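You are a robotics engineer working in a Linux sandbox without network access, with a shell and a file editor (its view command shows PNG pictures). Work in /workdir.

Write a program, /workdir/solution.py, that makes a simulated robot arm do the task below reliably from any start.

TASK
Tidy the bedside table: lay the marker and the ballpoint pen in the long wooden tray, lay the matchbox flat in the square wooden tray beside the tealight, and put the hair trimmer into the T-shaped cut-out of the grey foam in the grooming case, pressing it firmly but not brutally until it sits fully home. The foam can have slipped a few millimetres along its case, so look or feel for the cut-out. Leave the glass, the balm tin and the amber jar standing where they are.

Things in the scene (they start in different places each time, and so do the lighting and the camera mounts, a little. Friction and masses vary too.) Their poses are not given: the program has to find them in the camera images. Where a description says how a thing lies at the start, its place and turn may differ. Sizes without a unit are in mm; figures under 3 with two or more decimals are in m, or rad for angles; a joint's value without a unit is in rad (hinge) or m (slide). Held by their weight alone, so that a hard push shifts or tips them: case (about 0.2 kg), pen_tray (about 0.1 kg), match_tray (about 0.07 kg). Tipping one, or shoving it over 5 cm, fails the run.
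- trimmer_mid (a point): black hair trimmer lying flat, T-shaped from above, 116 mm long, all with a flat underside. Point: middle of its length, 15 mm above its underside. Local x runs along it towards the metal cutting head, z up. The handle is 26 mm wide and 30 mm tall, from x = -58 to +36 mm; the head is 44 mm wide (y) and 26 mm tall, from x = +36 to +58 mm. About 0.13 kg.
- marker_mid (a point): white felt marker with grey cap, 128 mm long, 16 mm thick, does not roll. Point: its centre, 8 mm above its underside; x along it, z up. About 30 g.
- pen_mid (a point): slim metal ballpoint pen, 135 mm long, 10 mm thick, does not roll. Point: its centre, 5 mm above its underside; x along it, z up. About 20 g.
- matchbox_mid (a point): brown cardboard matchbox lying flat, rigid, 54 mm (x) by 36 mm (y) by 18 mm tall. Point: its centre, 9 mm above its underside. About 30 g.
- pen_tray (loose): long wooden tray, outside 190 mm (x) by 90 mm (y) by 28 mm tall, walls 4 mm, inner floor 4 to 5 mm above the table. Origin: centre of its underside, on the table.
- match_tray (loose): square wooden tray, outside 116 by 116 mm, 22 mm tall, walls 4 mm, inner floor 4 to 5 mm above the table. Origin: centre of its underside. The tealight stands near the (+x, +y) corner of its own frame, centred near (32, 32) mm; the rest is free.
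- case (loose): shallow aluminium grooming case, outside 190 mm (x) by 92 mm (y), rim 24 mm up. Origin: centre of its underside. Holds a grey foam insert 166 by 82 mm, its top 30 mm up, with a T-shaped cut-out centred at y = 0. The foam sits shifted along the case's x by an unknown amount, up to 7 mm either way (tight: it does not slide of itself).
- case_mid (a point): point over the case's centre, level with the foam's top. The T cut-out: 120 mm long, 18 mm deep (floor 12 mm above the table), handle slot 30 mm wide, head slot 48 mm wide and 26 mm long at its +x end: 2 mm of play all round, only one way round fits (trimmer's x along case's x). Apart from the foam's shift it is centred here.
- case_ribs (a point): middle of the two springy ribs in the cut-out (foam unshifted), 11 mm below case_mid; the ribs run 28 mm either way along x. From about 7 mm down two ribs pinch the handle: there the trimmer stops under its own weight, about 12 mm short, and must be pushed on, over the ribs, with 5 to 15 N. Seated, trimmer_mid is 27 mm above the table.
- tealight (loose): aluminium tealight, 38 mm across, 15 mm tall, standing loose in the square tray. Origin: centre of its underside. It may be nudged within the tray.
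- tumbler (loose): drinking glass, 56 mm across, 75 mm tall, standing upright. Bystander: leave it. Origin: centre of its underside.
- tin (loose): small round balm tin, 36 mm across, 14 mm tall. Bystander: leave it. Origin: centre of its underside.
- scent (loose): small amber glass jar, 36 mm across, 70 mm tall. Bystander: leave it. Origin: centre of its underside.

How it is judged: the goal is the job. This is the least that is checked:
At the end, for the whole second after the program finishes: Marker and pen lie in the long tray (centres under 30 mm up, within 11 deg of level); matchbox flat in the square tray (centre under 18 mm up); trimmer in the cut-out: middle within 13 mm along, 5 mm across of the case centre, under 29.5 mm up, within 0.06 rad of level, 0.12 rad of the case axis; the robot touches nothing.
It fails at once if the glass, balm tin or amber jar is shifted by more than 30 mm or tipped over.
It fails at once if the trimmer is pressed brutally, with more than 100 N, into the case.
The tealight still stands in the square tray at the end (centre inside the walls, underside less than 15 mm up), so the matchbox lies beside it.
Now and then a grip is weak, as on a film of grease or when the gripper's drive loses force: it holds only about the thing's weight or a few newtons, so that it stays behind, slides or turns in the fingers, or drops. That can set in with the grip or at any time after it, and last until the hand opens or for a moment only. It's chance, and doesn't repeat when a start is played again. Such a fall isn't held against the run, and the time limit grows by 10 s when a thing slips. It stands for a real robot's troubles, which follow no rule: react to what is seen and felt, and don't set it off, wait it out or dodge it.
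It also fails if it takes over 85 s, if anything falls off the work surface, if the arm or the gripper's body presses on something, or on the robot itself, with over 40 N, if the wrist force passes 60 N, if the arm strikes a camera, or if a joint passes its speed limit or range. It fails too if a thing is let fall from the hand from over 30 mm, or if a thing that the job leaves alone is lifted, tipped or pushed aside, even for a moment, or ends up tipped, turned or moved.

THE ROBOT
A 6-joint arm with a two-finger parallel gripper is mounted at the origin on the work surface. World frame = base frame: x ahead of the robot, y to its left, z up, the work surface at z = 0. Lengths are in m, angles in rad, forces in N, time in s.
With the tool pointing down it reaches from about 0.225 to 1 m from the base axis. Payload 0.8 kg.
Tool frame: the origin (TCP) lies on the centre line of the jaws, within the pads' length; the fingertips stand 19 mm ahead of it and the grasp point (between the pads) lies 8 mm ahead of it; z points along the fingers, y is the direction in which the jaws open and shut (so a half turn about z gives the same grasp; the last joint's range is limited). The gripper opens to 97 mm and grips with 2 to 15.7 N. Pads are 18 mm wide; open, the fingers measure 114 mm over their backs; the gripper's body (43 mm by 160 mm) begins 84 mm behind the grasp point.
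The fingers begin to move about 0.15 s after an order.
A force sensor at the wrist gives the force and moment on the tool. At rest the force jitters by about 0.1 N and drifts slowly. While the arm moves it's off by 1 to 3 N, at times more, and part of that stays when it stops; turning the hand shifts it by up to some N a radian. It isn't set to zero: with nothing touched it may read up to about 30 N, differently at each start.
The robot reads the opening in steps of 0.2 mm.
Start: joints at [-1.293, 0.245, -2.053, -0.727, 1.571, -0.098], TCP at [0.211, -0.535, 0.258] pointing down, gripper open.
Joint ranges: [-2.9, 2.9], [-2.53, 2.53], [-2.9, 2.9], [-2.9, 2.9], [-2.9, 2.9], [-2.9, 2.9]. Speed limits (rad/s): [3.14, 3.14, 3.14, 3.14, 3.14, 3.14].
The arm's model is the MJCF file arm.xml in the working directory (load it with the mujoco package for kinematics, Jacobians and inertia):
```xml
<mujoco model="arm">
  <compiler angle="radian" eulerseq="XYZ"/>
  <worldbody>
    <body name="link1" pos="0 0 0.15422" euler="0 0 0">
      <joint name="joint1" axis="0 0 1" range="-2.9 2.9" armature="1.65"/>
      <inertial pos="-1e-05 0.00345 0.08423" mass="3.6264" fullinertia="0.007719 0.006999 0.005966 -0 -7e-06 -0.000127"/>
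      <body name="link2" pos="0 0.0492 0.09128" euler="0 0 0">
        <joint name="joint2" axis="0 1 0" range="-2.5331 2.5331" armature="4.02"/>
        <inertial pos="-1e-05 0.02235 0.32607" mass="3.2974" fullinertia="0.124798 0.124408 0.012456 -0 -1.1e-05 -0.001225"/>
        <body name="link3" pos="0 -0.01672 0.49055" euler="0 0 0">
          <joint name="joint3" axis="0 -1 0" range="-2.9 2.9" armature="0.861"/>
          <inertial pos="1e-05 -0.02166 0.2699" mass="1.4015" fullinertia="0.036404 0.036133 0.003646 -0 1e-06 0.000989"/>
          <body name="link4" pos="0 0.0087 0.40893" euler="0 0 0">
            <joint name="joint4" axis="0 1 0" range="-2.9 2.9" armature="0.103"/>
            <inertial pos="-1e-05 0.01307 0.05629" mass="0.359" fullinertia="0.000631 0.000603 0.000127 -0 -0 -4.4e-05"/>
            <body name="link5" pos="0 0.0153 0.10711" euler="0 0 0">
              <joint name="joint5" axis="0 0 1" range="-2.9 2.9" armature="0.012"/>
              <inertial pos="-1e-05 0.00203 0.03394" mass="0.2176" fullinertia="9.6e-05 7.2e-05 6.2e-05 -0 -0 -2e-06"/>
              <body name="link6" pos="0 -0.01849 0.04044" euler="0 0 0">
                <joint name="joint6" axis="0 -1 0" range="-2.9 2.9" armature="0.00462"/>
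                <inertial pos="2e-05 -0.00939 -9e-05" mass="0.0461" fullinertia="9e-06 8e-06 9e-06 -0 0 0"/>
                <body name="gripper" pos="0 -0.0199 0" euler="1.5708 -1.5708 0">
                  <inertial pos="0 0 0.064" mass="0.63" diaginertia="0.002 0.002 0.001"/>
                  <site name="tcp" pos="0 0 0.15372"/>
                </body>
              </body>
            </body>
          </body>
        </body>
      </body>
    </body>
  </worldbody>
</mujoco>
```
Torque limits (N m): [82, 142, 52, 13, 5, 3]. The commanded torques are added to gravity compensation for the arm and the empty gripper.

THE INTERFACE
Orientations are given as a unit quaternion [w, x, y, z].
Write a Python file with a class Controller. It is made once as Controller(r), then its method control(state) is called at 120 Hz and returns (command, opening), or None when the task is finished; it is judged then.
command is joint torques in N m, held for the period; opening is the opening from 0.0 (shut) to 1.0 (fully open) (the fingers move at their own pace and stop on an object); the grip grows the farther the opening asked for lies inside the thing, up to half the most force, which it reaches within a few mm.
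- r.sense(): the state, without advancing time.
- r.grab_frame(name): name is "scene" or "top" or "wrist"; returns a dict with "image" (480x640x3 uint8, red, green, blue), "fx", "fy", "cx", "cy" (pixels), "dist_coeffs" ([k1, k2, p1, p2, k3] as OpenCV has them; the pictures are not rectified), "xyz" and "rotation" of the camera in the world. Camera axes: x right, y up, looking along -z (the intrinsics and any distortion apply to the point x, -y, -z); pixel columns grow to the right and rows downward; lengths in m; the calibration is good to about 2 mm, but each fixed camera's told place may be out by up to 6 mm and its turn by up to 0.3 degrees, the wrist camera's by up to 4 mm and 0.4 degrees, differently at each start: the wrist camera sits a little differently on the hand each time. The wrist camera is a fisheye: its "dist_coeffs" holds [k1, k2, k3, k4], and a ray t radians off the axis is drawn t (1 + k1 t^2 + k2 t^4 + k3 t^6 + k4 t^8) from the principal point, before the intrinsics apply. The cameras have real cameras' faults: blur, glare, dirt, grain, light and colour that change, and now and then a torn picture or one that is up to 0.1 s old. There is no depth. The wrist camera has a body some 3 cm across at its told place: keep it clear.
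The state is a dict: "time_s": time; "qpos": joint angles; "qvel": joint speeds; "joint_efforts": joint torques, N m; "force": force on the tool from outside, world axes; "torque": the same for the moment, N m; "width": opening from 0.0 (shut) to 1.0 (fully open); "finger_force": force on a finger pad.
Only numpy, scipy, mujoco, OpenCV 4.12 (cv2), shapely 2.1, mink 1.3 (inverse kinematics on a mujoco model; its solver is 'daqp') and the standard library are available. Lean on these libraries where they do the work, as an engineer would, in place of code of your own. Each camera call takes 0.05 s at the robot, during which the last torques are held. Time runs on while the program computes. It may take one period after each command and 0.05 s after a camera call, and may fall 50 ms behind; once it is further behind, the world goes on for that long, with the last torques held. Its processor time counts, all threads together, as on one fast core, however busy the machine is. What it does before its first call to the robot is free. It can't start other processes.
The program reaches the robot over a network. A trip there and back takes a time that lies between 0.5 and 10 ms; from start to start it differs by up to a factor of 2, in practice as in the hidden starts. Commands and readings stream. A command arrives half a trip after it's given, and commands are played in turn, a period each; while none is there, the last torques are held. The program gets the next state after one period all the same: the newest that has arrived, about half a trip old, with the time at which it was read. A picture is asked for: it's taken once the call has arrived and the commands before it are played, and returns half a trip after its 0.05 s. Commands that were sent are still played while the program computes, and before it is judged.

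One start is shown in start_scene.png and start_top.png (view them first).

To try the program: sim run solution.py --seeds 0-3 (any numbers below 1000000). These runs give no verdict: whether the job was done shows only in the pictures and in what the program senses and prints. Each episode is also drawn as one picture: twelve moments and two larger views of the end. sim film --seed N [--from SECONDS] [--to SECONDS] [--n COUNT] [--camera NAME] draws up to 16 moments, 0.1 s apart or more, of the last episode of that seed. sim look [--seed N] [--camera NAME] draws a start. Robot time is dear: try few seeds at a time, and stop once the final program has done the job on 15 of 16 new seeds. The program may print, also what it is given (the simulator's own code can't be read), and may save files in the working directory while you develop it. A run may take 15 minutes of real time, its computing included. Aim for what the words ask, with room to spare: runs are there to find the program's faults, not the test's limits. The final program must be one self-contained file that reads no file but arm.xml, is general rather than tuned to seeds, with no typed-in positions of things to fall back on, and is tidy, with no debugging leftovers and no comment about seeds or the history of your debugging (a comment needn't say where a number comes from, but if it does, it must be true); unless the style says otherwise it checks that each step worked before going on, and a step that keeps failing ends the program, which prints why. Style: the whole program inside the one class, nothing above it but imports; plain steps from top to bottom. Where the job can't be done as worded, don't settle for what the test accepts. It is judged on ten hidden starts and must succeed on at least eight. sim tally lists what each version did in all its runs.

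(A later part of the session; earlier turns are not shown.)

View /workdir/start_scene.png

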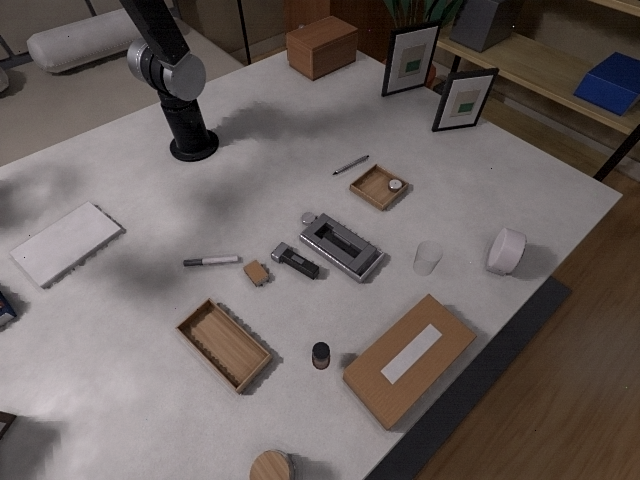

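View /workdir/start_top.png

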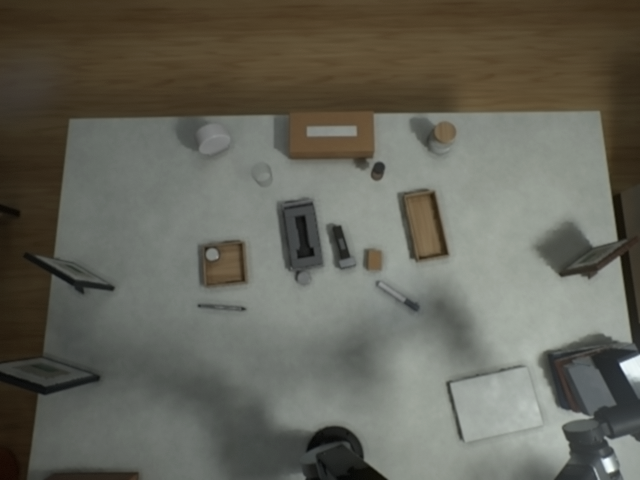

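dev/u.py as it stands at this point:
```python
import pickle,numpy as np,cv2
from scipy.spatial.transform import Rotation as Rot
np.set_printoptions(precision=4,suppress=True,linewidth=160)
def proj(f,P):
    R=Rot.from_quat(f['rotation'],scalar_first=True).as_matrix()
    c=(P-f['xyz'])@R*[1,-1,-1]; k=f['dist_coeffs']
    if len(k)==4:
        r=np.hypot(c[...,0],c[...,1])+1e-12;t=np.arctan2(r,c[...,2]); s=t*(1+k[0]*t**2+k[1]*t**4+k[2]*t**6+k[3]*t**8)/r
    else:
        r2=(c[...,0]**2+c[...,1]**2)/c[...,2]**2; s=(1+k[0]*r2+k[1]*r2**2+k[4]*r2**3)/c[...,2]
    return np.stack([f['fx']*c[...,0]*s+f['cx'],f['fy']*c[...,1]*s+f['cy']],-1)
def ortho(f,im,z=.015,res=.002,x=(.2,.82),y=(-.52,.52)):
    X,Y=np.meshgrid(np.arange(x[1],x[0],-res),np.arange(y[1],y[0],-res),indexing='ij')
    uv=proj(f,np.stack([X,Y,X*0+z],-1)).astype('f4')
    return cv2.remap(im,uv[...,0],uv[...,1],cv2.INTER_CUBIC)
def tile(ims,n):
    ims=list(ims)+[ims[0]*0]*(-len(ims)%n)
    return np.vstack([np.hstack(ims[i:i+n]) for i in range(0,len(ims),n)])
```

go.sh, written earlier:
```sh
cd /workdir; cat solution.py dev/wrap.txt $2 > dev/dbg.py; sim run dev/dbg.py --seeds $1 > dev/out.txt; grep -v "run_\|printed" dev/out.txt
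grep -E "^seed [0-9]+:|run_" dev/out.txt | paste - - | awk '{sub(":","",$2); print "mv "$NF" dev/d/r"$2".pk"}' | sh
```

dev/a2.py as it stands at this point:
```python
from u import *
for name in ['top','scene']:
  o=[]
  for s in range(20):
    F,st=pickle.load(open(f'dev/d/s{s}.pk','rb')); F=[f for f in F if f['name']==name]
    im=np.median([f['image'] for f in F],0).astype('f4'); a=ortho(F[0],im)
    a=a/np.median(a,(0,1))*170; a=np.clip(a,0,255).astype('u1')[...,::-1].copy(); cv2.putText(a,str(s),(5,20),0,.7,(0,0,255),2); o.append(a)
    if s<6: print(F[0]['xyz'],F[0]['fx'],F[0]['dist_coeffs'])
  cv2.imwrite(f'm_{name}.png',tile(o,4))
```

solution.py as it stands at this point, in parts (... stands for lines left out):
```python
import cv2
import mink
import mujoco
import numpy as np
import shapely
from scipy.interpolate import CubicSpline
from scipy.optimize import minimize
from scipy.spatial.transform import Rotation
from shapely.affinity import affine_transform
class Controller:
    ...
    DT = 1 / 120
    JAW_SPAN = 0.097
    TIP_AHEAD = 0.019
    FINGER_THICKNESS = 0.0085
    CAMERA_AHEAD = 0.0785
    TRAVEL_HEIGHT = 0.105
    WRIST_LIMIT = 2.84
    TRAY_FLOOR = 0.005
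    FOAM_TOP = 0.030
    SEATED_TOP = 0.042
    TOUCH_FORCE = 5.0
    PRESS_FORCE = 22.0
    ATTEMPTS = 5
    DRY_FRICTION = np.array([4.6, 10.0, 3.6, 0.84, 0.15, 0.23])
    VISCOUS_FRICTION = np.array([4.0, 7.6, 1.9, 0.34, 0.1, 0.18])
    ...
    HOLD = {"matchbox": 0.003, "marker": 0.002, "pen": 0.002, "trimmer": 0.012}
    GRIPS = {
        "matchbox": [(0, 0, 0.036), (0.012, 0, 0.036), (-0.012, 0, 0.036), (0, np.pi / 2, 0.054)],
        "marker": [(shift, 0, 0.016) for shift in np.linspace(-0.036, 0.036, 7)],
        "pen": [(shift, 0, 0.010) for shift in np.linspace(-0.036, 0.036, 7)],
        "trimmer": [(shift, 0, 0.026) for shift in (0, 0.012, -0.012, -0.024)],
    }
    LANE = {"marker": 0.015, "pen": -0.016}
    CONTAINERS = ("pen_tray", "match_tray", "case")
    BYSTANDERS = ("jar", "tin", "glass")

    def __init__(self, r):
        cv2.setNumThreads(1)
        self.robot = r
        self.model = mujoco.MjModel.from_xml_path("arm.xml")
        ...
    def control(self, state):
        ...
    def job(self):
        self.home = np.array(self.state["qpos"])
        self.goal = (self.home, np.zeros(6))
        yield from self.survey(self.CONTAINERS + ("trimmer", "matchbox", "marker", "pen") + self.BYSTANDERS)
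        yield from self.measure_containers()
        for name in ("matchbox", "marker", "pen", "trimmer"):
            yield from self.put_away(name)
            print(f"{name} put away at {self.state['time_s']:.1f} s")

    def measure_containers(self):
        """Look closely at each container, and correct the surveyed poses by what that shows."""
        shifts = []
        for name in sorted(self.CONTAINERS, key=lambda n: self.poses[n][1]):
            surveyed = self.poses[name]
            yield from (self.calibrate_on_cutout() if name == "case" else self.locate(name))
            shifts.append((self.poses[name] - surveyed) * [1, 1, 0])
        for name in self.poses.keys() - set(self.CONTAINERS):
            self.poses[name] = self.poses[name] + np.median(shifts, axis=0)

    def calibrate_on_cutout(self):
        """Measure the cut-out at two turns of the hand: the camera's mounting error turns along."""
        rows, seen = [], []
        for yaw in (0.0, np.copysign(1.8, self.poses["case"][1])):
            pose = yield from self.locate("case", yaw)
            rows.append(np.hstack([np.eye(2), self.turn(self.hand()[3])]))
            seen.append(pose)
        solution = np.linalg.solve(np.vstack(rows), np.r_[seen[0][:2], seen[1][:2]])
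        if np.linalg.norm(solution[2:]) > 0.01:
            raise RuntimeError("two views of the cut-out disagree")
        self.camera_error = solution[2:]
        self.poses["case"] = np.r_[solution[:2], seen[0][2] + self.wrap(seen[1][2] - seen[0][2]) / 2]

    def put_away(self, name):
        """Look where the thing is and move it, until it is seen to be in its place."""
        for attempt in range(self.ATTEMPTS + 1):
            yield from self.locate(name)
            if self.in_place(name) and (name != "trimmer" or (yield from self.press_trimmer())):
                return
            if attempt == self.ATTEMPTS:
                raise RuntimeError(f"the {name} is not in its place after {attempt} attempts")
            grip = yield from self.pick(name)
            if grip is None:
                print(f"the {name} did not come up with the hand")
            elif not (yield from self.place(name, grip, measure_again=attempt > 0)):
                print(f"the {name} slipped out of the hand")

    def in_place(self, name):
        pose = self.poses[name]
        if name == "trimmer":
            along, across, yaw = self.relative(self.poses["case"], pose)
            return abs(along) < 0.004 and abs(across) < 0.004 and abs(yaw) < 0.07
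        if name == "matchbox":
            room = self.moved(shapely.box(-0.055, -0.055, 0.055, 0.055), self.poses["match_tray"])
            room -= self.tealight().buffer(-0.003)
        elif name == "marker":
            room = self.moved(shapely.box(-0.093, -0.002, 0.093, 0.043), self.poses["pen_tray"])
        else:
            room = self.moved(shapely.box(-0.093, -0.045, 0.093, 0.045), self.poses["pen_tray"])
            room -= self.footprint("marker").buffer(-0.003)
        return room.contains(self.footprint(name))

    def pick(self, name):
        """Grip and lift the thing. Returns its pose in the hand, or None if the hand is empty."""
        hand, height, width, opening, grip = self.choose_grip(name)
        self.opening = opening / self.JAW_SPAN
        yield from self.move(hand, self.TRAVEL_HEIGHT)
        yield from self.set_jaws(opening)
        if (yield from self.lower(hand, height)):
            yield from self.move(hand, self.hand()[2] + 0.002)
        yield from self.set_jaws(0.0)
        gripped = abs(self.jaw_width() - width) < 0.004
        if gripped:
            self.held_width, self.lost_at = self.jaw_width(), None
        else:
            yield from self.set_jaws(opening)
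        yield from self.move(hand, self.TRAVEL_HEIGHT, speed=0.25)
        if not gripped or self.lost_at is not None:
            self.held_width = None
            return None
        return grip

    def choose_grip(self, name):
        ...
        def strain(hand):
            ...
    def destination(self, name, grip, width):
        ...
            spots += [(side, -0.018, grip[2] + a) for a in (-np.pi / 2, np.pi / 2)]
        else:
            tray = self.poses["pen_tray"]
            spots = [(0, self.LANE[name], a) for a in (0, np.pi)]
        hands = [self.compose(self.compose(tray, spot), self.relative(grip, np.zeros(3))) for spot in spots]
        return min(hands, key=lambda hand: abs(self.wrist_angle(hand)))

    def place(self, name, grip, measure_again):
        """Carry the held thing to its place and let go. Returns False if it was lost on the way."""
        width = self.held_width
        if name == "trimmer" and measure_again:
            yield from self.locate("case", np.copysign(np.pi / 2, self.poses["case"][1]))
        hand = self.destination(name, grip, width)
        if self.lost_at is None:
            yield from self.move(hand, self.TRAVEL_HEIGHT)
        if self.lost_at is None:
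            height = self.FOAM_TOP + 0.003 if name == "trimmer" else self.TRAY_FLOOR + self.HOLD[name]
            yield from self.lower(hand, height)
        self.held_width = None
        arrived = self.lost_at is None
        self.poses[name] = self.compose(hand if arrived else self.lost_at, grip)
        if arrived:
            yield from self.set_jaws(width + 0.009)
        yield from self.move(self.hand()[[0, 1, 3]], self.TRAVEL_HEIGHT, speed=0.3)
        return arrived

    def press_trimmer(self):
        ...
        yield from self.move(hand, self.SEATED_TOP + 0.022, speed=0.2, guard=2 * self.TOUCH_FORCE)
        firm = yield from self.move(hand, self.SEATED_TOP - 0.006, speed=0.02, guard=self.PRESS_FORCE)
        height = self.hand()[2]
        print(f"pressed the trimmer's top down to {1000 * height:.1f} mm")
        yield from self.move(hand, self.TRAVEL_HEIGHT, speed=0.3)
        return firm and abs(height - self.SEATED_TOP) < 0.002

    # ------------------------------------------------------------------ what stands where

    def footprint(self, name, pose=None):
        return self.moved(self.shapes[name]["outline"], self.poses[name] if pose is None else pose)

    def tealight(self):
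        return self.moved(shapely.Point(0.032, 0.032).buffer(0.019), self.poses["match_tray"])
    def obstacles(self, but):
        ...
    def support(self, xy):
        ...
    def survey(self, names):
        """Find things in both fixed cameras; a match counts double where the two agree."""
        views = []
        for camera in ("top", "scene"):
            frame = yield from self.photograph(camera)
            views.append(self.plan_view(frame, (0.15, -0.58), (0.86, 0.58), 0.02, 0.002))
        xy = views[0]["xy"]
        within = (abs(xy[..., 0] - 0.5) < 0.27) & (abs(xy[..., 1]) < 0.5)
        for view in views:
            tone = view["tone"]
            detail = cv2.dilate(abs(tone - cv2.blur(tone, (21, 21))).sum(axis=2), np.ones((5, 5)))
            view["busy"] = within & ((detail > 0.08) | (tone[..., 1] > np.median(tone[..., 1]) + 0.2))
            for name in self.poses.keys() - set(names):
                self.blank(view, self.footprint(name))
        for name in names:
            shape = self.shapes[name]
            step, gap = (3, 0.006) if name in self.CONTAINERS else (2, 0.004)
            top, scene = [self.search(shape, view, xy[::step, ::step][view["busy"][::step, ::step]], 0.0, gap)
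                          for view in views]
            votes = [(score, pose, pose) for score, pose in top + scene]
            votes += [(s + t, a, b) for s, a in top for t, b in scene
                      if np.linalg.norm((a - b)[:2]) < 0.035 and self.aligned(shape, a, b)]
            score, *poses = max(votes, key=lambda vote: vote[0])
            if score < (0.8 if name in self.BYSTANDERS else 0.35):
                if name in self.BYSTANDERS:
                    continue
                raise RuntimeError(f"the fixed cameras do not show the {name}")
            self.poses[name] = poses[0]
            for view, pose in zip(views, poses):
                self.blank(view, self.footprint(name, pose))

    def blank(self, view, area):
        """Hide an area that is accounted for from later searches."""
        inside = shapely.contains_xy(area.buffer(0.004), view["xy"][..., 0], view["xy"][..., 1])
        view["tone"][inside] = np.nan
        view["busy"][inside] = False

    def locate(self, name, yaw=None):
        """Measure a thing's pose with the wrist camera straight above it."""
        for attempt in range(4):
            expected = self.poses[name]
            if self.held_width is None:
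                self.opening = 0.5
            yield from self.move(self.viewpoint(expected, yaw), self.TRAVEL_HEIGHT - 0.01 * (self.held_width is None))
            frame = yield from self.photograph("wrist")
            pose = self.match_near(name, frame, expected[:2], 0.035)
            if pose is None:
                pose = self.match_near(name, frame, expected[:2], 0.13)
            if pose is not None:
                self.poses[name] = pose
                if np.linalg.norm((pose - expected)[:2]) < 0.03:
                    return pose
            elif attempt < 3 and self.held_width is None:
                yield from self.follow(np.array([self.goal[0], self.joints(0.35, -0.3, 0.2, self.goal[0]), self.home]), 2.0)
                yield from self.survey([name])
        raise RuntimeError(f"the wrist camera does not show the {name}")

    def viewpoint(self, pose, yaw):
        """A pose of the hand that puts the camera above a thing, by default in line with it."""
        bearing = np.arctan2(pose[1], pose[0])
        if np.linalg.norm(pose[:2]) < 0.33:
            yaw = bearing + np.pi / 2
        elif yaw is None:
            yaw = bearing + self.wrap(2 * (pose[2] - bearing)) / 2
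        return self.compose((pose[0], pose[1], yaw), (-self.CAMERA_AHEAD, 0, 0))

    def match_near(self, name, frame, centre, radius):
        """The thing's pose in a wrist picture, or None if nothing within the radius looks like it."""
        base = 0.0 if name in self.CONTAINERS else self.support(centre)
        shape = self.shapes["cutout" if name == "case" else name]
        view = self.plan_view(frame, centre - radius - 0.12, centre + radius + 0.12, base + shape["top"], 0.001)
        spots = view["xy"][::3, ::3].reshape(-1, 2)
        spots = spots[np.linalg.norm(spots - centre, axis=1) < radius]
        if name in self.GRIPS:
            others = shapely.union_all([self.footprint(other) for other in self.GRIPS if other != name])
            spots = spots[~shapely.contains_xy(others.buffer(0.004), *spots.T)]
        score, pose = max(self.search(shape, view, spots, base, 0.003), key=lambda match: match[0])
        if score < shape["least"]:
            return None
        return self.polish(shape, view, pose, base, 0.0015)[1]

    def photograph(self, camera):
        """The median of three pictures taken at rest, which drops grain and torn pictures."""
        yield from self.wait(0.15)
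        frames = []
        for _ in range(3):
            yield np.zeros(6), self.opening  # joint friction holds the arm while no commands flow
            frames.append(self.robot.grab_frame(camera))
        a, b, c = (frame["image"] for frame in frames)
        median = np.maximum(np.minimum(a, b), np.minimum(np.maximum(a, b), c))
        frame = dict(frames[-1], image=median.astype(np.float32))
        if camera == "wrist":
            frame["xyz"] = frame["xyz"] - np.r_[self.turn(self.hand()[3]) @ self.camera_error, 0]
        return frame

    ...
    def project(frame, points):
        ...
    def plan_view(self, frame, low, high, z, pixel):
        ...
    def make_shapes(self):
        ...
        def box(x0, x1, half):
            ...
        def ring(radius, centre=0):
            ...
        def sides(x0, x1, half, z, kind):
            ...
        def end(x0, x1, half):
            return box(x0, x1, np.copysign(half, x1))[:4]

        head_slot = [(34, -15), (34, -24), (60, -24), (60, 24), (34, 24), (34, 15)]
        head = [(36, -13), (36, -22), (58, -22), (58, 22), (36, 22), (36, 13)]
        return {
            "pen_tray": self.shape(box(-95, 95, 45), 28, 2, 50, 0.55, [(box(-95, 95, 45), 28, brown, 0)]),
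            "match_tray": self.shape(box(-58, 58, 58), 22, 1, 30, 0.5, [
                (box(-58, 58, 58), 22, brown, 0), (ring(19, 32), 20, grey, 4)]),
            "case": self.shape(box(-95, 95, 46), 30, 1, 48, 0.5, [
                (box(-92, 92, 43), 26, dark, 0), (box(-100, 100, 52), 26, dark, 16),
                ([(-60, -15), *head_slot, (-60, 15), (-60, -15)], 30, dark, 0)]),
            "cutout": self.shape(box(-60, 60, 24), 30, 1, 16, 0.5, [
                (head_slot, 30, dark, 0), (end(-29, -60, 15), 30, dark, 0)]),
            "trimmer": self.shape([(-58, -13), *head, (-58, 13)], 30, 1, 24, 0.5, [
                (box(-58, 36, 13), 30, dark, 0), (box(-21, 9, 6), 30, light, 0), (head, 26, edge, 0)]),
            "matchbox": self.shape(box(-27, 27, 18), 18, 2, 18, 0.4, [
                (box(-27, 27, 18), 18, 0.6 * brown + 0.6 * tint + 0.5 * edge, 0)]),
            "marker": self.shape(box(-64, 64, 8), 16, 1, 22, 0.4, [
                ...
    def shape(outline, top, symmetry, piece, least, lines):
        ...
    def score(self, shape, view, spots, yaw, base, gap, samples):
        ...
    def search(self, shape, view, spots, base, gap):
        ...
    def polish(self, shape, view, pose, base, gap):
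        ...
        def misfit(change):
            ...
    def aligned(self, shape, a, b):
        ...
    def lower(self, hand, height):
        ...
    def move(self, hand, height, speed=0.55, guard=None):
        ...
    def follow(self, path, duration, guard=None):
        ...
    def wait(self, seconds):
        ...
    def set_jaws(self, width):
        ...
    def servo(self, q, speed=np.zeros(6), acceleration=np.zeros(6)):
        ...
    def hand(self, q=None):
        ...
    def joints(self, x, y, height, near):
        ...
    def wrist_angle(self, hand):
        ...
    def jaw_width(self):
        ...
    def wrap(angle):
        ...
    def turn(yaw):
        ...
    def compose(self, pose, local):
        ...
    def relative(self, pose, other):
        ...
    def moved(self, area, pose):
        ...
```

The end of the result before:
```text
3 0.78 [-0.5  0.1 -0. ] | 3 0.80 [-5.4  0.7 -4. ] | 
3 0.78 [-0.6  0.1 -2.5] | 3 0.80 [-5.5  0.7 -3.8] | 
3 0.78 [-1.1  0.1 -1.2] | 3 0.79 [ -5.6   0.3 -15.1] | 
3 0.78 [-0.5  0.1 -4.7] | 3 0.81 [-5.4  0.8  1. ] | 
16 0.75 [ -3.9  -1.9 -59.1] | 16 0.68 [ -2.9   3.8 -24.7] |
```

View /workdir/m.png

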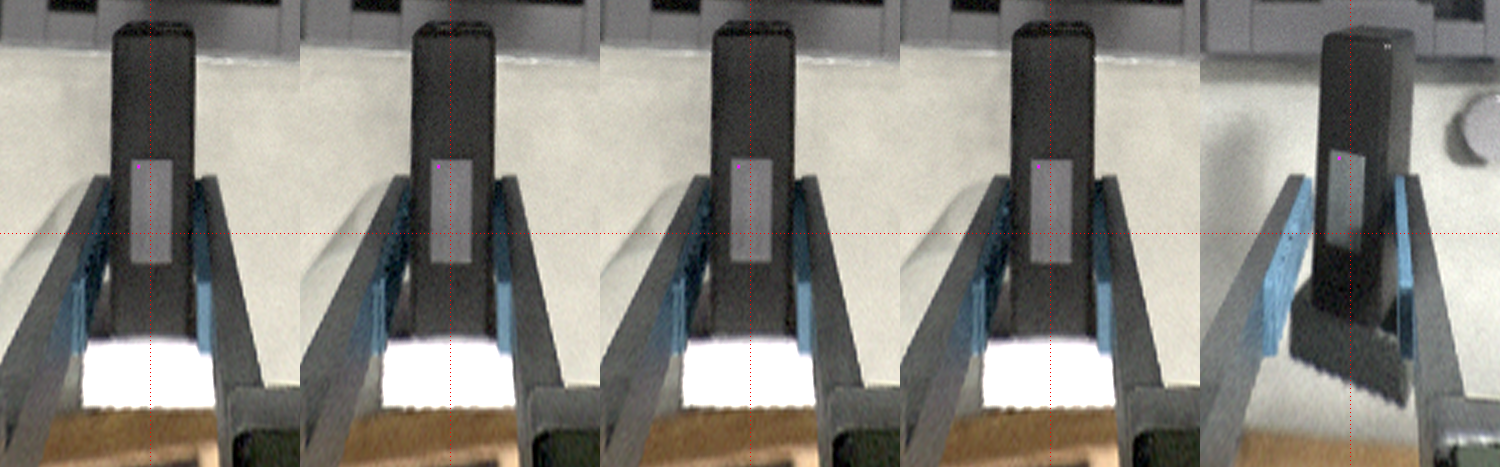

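```bash
cd /workdir; cat > dev/t8.py <<'E'
from u import *
import sys
o=[]
for s in [16,3]:
  F,L,M,P=pickle.load(open(f'dev/d/r{s}.pk','rb'))
  p=[m for m in M if m[0]=='matchbox'][0][6]['case'];print(p)
  for n,i,ce,r,q,sc,poses in [m for m in M if m[0]=='case' or m[0]=='trimmer' and m[2][0]>.6][:4]:
        f=F[i];x,y,a=p;U,V=np.meshgrid(np.arange(.1,-.1,-.00025),np.arange(.055,-.055,-.00025),indexing='ij')
        uv=proj(f,np.stack([x+U*np.cos(a)-V*np.sin(a),y+U*np.sin(a)+V*np.cos(a),U*0+.03],-1)).astype('f4')
        r=cv2.remap(f['image'].astype('f4'),uv,None,cv2.INTER_CUBIC);r=np.clip(r/np.percentile(r,90)*220,0,255).astype('u1')[...,::-1].copy()
        for k in (-41,-15,15,41): r[::4,220+4*k]=(0,0,255)
        for k in (-83,-60,34,60,83): r[400-4*k,::4]=(0,0,255)
        o.append(r);print(f['t'],f['xyz'],q)
cv2.imwrite('m.png',tile(o,4))
E
python dev/t8.py
```

View /workdir/m.png

```text
[ 0.6328 -0.0912  3.1274]
5.4167 [ 0.6273 -0.1006  0.248 ] [ 0.6314 -0.0903  3.1275]
7.3083 [ 0.6222 -0.0884  0.2479] [ 0.6339 -0.09    3.1272]
40.6583 [ 0.634  -0.1017  0.2479] [ 0.6328 -0.0828  3.1855]
44.7917 [ 0.6227 -0.0928  0.2576] [ 0.6313 -0.0888  3.1389]
[0.6589 0.2325 3.0836]
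6.3333 [0.6609 0.2249 0.2477] [0.66   0.2331 3.0828]
8.2167 [0.6693 0.2355 0.2479] [0.658  0.2335 3.0843]
45.9083 [0.6571 0.2223 0.2478] [0.6606 0.232  3.1033]
52.4167 [0.6693 0.2316 0.2575] [0.6595 0.2331 3.0862]
```

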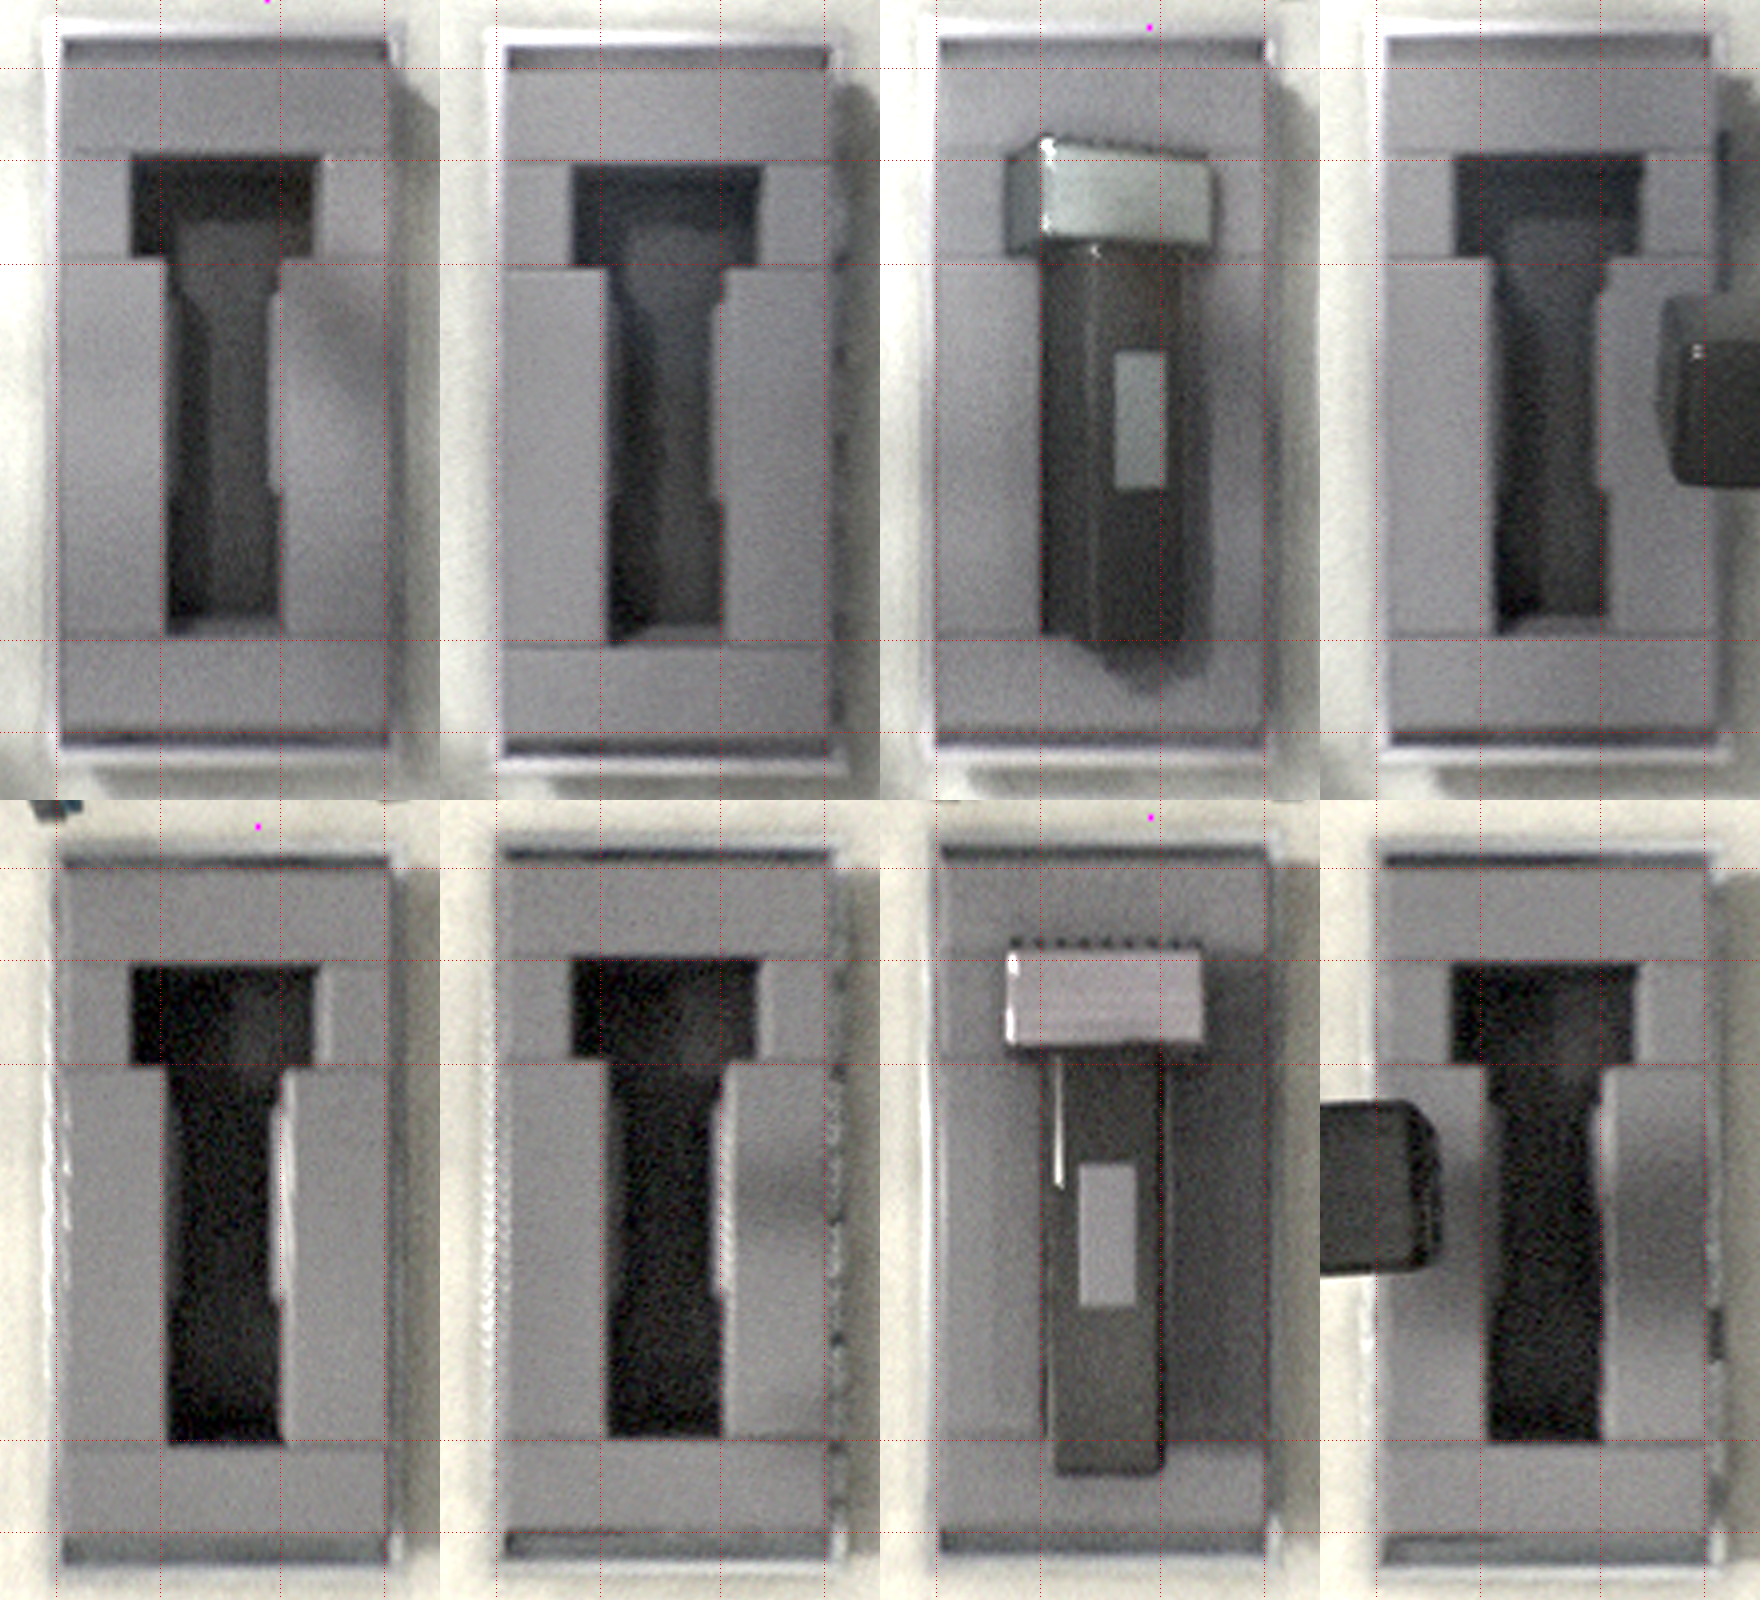

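```bash
cd /workdir; cat > dev/x_hys.txt <<'E'

class Controller(Controller):
    def job(s):
        s.home=np.array(s.state['qpos']); s.goal=(s.home,np.zeros(6))
        yield from s.survey(s.CONTAINERS)
        p=yield from s.locate('case',0.)
        h=s.viewpoint(p,0.)
        for d in [(.08,0,0,0),(-.08,0,0,0),(0,.08,0,0),(0,-.08,0,0),(0,0,.06,0),(0,0,-.04,0),(0,0,0,.8),(0,0,0,-.8),(.08,0,0,0),(-.08,0,0,0),(0,.08,0,0),(0,-.08,0,0)]:
            yield from s.move(h+[d[0],d[1],d[3]],.095+d[2]); yield from s.move(h,.095)
            f=yield from s.photograph('wrist'); q=Base.match_near(s,'case',f,p[:2],.01)
            print(d,((q-p)*1000).round(2),((s.hand()-s.hand(s.goal[0]))*1000).round(2))
E
sh dev/go.sh 16,3 dev/x_hys.txt;  cp dev/old/* dev/d/
```

```text
seed 16: ran (18.59 s, 0.73 s of it while the program computed)
  peaks (forces smoothed over 0.04 s; joint_speed as a share of its limit): {'wrist_N': 1.76, 'joint_speed': 0.75}
      3.0 see case r0.035 0.83 [4.4 0.8] 
    (0.08, 0, 0, 0) [-0.21 -0.16 -2.01] [-0.08  0.04  0.03  0.76]
    (-0.08, 0, 0, 0) [-0.3  -0.07 -1.22] [ 0.11 -0.03  0.04 -0.6 ]
    (0, 0.08, 0, 0) [-0.32 -0.11 -1.4 ] [-0.02 -0.05  0.01  0.01]
    (0, -0.08, 0, 0) [-0.36 -0.11 -1.15] [ 0.    0.04 -0.03 -0.02]
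    (0, 0, 0.06, 0) [-0.53 -0.11 -1.56] [ 0.07  0.02  0.03 -0.02]
    (0, 0, -0.04, 0) [-0.51 -0.11 -0.26] [-0.03  0.05  0.07 -0.01]
    (0, 0, 0, 0.8) [-0.61 -0.11 -0.04] [-0.03  0.05  0.06  2.31]
    (0, 0, 0, -0.8) [-0.63 -0.08 -1.2 ] [-0.03  0.05  0.06 -2.19]
    (0.08, 0, 0, 0) [-0.69 -0.14 -0.43] [-0.06  0.02  0.08  0.46]
    (-0.08, 0, 0, 0) [-0.79 -0.11 -1.94] [ 0.12 -0.02  0.04 -0.54]
    (0, 0.08, 0, 0) [-0.69 -0.08 -2.18] [-0.03 -0.05  0.   -0.01]
    (0, -0.08, 0, 0) [-0.68 -0.13  0.62] [ 0.    0.05 -0.02 -0.  ]
    cam [0. 0.]
seed 3: ran (19.56 s, 1.18 s of it while the program computed)
  peaks (forces smoothed over 0.04 s; joint_speed as a share of its limit): {'wrist_N': 1.75, 'joint_speed': 0.75}
      3.9 see case r0.035 0.87 [-0.9 -1. ] 
    (0.08, 0, 0, 0) [-0.19 -0.05  0.53] [-0.06 -0.05  0.04 -0.8 ]
    (-0.08, 0, 0, 0) [-0.27  0.01 -0.64] [0.09 0.06 0.04 0.63]
    (0, 0.08, 0, 0) [-0.24 -0.03  0.63] [-0.05 -0.02 -0.01  0.19]
    (0, -0.08, 0, 0) [-0.3   0.02 -0.26] [-0.01  0.05  0.02 -0.03]
    (0, 0, 0.06, 0) [-0.4  -0.07  0.56] [ 0.05  0.08  0.06 -0.02]
    (0, 0, -0.04, 0) [-0.46 -0.06  0.07] [-0.05  0.05  0.05 -0.02]
    (0, 0, 0, 0.8) [-0.44  0.02 -0.58] [-0.06  0.04  0.05  2.32]
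    (0, 0, 0, -0.8) [-0.52 -0.02  0.42] [-0.06  0.04  0.05 -2.17]
    (0.08, 0, 0, 0) [-0.62  0.07  1.51] [-0.05 -0.04  0.06 -0.69]
    (-0.08, 0, 0, 0) [-0.64 -0.02 -0.42] [0.09 0.05 0.05 0.61]
    (0, 0.08, 0, 0) [-0.71  0.05  0.21] [-0.05 -0.02 -0.01  0.18]
    (0, -0.08, 0, 0) [-0.69 -0.06  0.82] [-0.02  0.04  0.02 -0.03]
    cam [0. 0.]
seed 3 drawn, picture: /workdir/pics/film_41_3.png
seed 16 drawn, picture: /workdir/pics/film_41_16.png
2 run
```

```bash
cd /workdir; cat > dev/t9.py <<'E'
from u import *
import sys,shapely;sys.path.insert(0,'.')
import solution
c=solution.Controller(None)
for s in [0,1,2,3,8,11,12,16]:
    F,L,M,P=pickle.load(open(f'dev/d/r{s}.pk','rb'));out=''
    for n,i,ce,r,p,sc,poses in M:
        c.poses=poses
        if n in('marker','pen') and c.support(ce):
            f=dict(F[i],image=F[i]['image'].astype('f4'));p=poses['pen_tray'];v=c.plan_view(f,p[:2]-.15,p[:2]+.15,.028,.001)
            sc,q=c.polish(c.shapes['pen_tray'],v,p,0,.002);out+=f" t{f['t']:.0f} {((q-p)*1000).round(1)}"
            if n=='pen': out+=f' tray at {p.round(2)}'
    print(s,out)
E
python dev/t9.py
```

```text
0  t26 [ 0.3 -0.  -0.7] t34 [ 0.3 -0.1 -0.3] tray at [ 0.67 -0.    3.28]
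1  t26 [ 0.  -3.7 -0. ] t34 [ 0.2 -3.5  0.9] tray at [ 0.55 -0.39  2.85]
2  t25 [ 2.4 -0.  -1.6] t32 [ 2.4  0.1 -0.4] tray at [0.65 0.12 2.87]
3  t28 [-0.7 -0.7 -1.5] t36 [-0.9 -0.8  1. ] tray at [ 0.62 -0.07  0.15]
8  t24 [ 0.2 -1.   0.3] t33 [ 0.2 -0.9  0.4] tray at [ 0.56 -0.39  3.06]
11  t24 [2.8 0.6 0.2] t33 [2.8 1.  0.4] tray at [ 0.53 -0.39  2.92]
12  t27 [-2.1 -1.   2.8] t35 [-2.1 -1.   3.4] tray at [ 0.59 -0.39 -0.  ]
16  t25 [-0.1 -0.  -0.8] t34 [0. 0. 0.] tray at [ 0.61  0.23 -0.11]
```

```bash
cd /workdir; python - <<'E'
s=open('solution.py').read()
def rep(a,b,n=1):
    global s
    assert s.count(a)>=1,a
    s=s.replace(a,b)
def between(a,b,new):
    global s
    i=s.index(a);j=s.index(b,i);s=s[:i]+new+s[j:]
between("    def measure_containers","    def in_place",'''    def measure_containers(self):
        """Look closely at each container, and correct the surveyed poses by what that shows."""
        shifts = []
        for name in sorted(self.CONTAINERS, key=lambda n: self.poses[n][1]):
            surveyed = self.poses[name]
            yield from (self.locate(name) if shifts else self.calibrate_on(name))
            shifts.append((self.poses[name] - surveyed) * [1, 1, 0])
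        for name in self.poses.keys() - set(self.CONTAINERS):
            self.poses[name] = self.poses[name] + np.median(shifts, axis=0)

    def calibrate_on(self, name):
        """Measure a container at two turns of the hand: the camera's mounting error turns along."""
        rows, seen = [], []
        for yaw in (np.copysign(1.8, self.poses[name][1]), 0.0):
            yield from self.locate(name, yaw=yaw)
            rows.append(np.hstack([np.eye(2), self.turn(self.hand()[3])]))
            seen.append(self.poses[name][:2])
        self.poses[name][:2], self.camera_error = np.linalg.solve(np.vstack(rows), np.hstack(seen)).reshape(2, 2)
        if np.linalg.norm(self.camera_error) > 0.01:
            raise RuntimeError(f"two views of the {name} disagree")

    def put_away(self, name):
        """Look where the thing is and move it, until it is seen to be in its place."""
        yield from self.locate(name)
        origin = self.poses[name]
        for _ in range(self.ATTEMPTS):
            grip = yield from self.pick(name)
            arrived = grip is not None and (yield from self.place(name, grip, origin))
            if not arrived:
                print(f"the {name} did not stay in the hand; looking for it again")
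            yield from self.locate(name, lost=not arrived)
            if self.in_place(name):
                if name != "trimmer" or (yield from self.press_trimmer()):
                    return
                yield from self.locate(name)
        raise RuntimeError(f"the {name} is not in its place after {self.ATTEMPTS} attempts")

''')
rep('abs(self.jaw_width() - width) < 0.004','-0.003 < self.jaw_width() - width < 0.014')
between("    def place(self","    # ------------------------------------------------------------------ what stands",'''    def place(self, name, grip, origin):
        """Carry the held thing to its place and let go. Returns False if it was lost on the way."""
        width = self.held_width
        askew = name == "trimmer" and width > self.GRIPS[name][0][2] + 0.0015
        if askew:
            print("the trimmer sits askew between the pads; laying it back on the table")
            hand = self.compose(origin, self.relative(grip, np.zeros(3)))
        else:
            if name == "trimmer":  # the case may have moved; turned across, the hand does not hide it
                yield from self.locate("case", yaw=np.copysign(np.pi / 2, self.poses["case"][1]))
            hand = self.destination(name, grip, width)
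        if self.lost_at is None:
            yield from self.move(hand, self.TRAVEL_HEIGHT)
        if self.lost_at is None:
            if name == "trimmer" and not askew:
                yield from self.feel_into_cutout(hand)
            else:
                yield from self.lower(hand, self.HOLD[name] + (-0.009 if askew else self.TRAY_FLOOR))
        self.held_width = None
        arrived, here = self.lost_at is None, self.hand()[[0, 1, 3]]
        self.poses[name] = self.compose(here if arrived else self.lost_at, grip)
        if arrived:
            yield from self.set_jaws(width + 0.009)
        yield from self.move(here, self.TRAVEL_HEIGHT, speed=0.3)
        return arrived

    def feel_into_cutout(self, hand):
        """Lower the trimmer onto the ribs; while it lands on the foam instead, try a little aside."""
        depth = self.FOAM_TOP + 0.003
        yield from self.lower(hand, depth)
        for along, across in [(1, 0), (-1, 0), (0, 1), (0, -1), (1, 1), (-1, 1), (-1, -1), (1, -1), (0, 0)]:
            x, y, height, yaw = self.hand()
            if height < depth + 0.005 or self.lost_at is not None:
                return
            spot = self.compose(hand, (0.0025 * along, 0.002 * across, 0))
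            yield from self.move((x, y, yaw), height + 0.003)
            yield from self.move(spot, height + 0.003)
            yield from self.move(spot, depth, speed=0.05, guard=self.TOUCH_FORCE)

    def press_trimmer(self):
        """Push the trimmer over the ribs with the shut fingertips. True if it ends at seated height."""
        pose = self.poses["trimmer"]
        hand = min(pose, pose + [0, 0, np.pi], key=lambda hand: abs(self.wrist_angle(hand)))
        self.opening = 0.0
        yield from self.move(hand, self.TRAVEL_HEIGHT)
        yield from self.set_jaws(0.0)
        on_foam = yield from self.lower(hand, self.SEATED_TOP + 0.0145)
        firm = not on_foam and (yield from self.move(hand, self.SEATED_TOP - 0.006, 0.02, self.PRESS_FORCE))
        height = self.hand()[2]
        print(f"the trimmer's top is at {1000 * height:.1f} mm (seated: {1000 * self.SEATED_TOP:.0f} mm)")
        yield from self.move(hand, self.TRAVEL_HEIGHT, speed=0.3)
        return firm and abs(height - self.SEATED_TOP) < 0.0015

''')
between("    def locate(self","    def viewpoint",'''    def locate(self, name, yaw=None, lost=False):
        """Measure a thing's pose with the wrist camera straight above it, searching wider if need be."""
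        for _ in range(4):
            expected, empty = self.poses[name], self.held_width is None
            if empty:
                self.opening = 0.5
            yield from self.move(self.viewpoint(expected, yaw), self.TRAVEL_HEIGHT - 0.01 * empty)
            frame = yield from self.photograph("wrist")
            pose = None if lost else self.match_near(name, frame, expected[:2], 0.035)
            if pose is None:
                pose = self.match_near(name, frame, expected[:2], 0.13)
            lost = False
            if pose is not None:
                self.poses[name] = pose
                if np.linalg.norm((pose - expected)[:2]) < 0.03:
                    return
            elif empty:
                yield from self.move(self.hand()[[0, 1, 3]], self.home[2])
                yield from self.move(self.home[[0, 1, 3]], self.home[2])
                yield from self.survey([name])
        raise RuntimeError(f"the wrist camera does not show the {name}")

''')
rep('''        self.home = np.array(self.state["qpos"])
        self.goal = (self.home, np.zeros(6))
''','''        self.home = self.hand()
        self.goal = (np.array(self.state["qpos"]), np.zeros(6))
''')
between("    def match_near","    def photograph",'''    def match_near(self, name, frame, centre, radius):
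        """The thing's pose in a wrist picture, or None if nothing within the radius looks like it."""
        whole, detail = (self.shapes[key] for key in self.CLOSE_UP.get(name, (name, name)))
        base = 0.0 if name in self.CONTAINERS else self.support(centre)
        view = self.plan_view(frame, centre - radius - 0.12, centre + radius + 0.12, base + whole["top"], 0.001)
        spots = view["xy"][::3, ::3].reshape(-1, 2)
        spots = spots[np.linalg.norm(spots - centre, axis=1) < radius]
        if name in self.GRIPS:
            others = shapely.union_all([self.footprint(other) for other in self.GRIPS if other != name])
            spots = spots[~shapely.contains_xy(others.buffer(0.004), *spots.T)]
        if name == "matchbox":  # the trays' corners look too much like its own
            rims = [self.footprint(tray).buffer(-0.002).exterior for tray in ("match_tray", "pen_tray")]
            self.blank(view, shapely.union_all([*rims, self.tealight().buffer(-0.002)]))
        matches = []
        for score, pose in self.search(whole, view, spots, base, 0.003):
            fine_score, pose = self.polish(detail, view, pose, base, 0.0015)
            matches.append(((score + fine_score) / 2, pose))
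        score, pose = max(matches, key=lambda match: match[0])
        return pose if score > whole["least"] else None

''')
rep('''        view["busy"][inside] = False
''','')
rep('''            top, scene = [self.search(shape, view, xy[::step, ::step][view["busy"][::step, ::step]], 0.0, gap)
                          for view in views]
''','''            candidates = [(view["busy"] & np.isfinite(view["tone"][..., 0]))[::step, ::step] for view in views]
            top, scene = [self.search(shape, view, xy[::step, ::step][mask], 0.0, gap)
                          for view, mask in zip(views, candidates)]
''')
rep('''    CONTAINERS = (''','''    # Where the wrist camera uses other shapes than the fixed ones: (to find it, to measure it).
    CLOSE_UP = {"case": ("cutout", "cutout"), "trimmer": ("trimmer", "button"), "matchbox": ("lid", "lid")}
    CONTAINERS = (''')
rep('''                (box(-58, 36, 13), 30, dark, 0), (box(-21, 9, 6), 30, light, 0), (head, 26, edge, 0)]),
''','''                (box(-58, 36, 13), 30, dark, 0), (box(-21, 9, 6), 30, light, 0), (head, 26, edge, 0)]),
            "button": self.shape(box(-21, 9, 6), 30, 1, 15, 0.5, [(box(-21, 9, 6), 30, light, 0)]),
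''')
rep('''            "marker": self''','''            "lid": self.shape(box(-27, 27, 18), 18, 2, 18, 0.58, [
                (box(-27, 27, 18), 18, 1.5 * edge + 2 * tint + 0.5 * brown, 0), (box(-20, 20, 11), 18, 2 * plain, 0)]),
            "marker": self''')
open('solution.py','w').write(s)
w=open('dev/wrap.txt').read()
w=w.replace("""    def search(s,*a):
        r=super().search(*a); s.best=max(x[0] for x in r); return r
""","""    def search(s,*a):
        r=super().search(*a); s.sc=[x[0] for x in r]; s.fs=[]; return r
    def polish(s,*a):
        r=super().polish(*a); getattr(s,'fs',[]).append(r[0]); return r
""").replace("        s.M.append","        s.best=max((a+b)/2 for a,b in zip(s.sc,s.fs))\n        s.M.append").replace("dict(s.poses)","{k:v.copy() for k,v in s.poses.items()}")
open('dev/wrap.txt','w').write(w)
E
cat > dev/t10.py <<'E'
from u import *
import sys,time;sys.path.insert(0,'.')
import solution
c=solution.Controller(None)
dark,light,brown,grey,edge=np.array([(-1,0,0,0),(1,0,0,0),(0,1.5,0,0),(0,-1,0,0),(0,0,1,0)]);plain=-.5*edge
def ring(r):
    a=np.linspace(0,2*np.pi,11);return r*np.c_[np.cos(a),np.sin(a)]
V={'t1':c.shape(ring(18),14,0,30,0,[(ring(18),14,edge,0),(ring(15),14,light,0)]),
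't2':c.shape(ring(18),14,0,30,0,[(ring(15),14,light+.5*edge,0),(ring(23),5,dark,0)]),
't3':c.shape(ring(18),14,0,30,0,[(ring(18),14,edge,0),(ring(13),14,light,2),(ring(24),5,dark,0)]),
'g1':c.shape(ring(28),75,0,30,0,[(ring(23),75,3*light,0),(ring(31),75,3*dark,0)]),
'g2':c.shape(ring(28),75,0,30,0,[(ring(28),75,2*dark,0),(ring(28),0,2*dark,0),(ring(20),38,2*plain,0)]),}
for s in range(20):
    F=pickle.load(open(f'dev/d/s{s}.pk','rb'))[0];c.poses={}
    def ph(cam):
        G=[f for f in F if f['name']==cam][:3];return dict(G[0],image=np.median([f['image'] for f in G],0).astype('f4'));yield
    c.photograph=ph;list(c.survey(c.CONTAINERS+("trimmer","matchbox","marker","pen","jar")));out=''
    for k,sh in V.items():
        c.shapes[k]=sh;list(c.survey([k]));out+=f' {k} {c.poses.pop(k)[:2].round(2)}'
    print(s,out)
E
OMP_NUM_THREADS=1 python dev/t10.py
```

```text
0  t1 [0.53 0.  ] t2 [0.53 0.01] t3 [0.53 0.  ] g1 [ 0.77 -0.32] g2 [0.53 0.  ]
Traceback (most recent call last):
  File "/workdir/dev/t10.py", line 19, in <module>
    c.shapes[k]=sh;list(c.survey([k]));out+=f' {k} {c.poses.pop(k)[:2].round(2)}'
                   ~~~~^^^^^^^^^^^^^^^
  File "/workdir/solution.py", line 309, in survey
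    raise RuntimeError(f"the fixed cameras do not show the {name}")
RuntimeError: the fixed cameras do not show the g1
```

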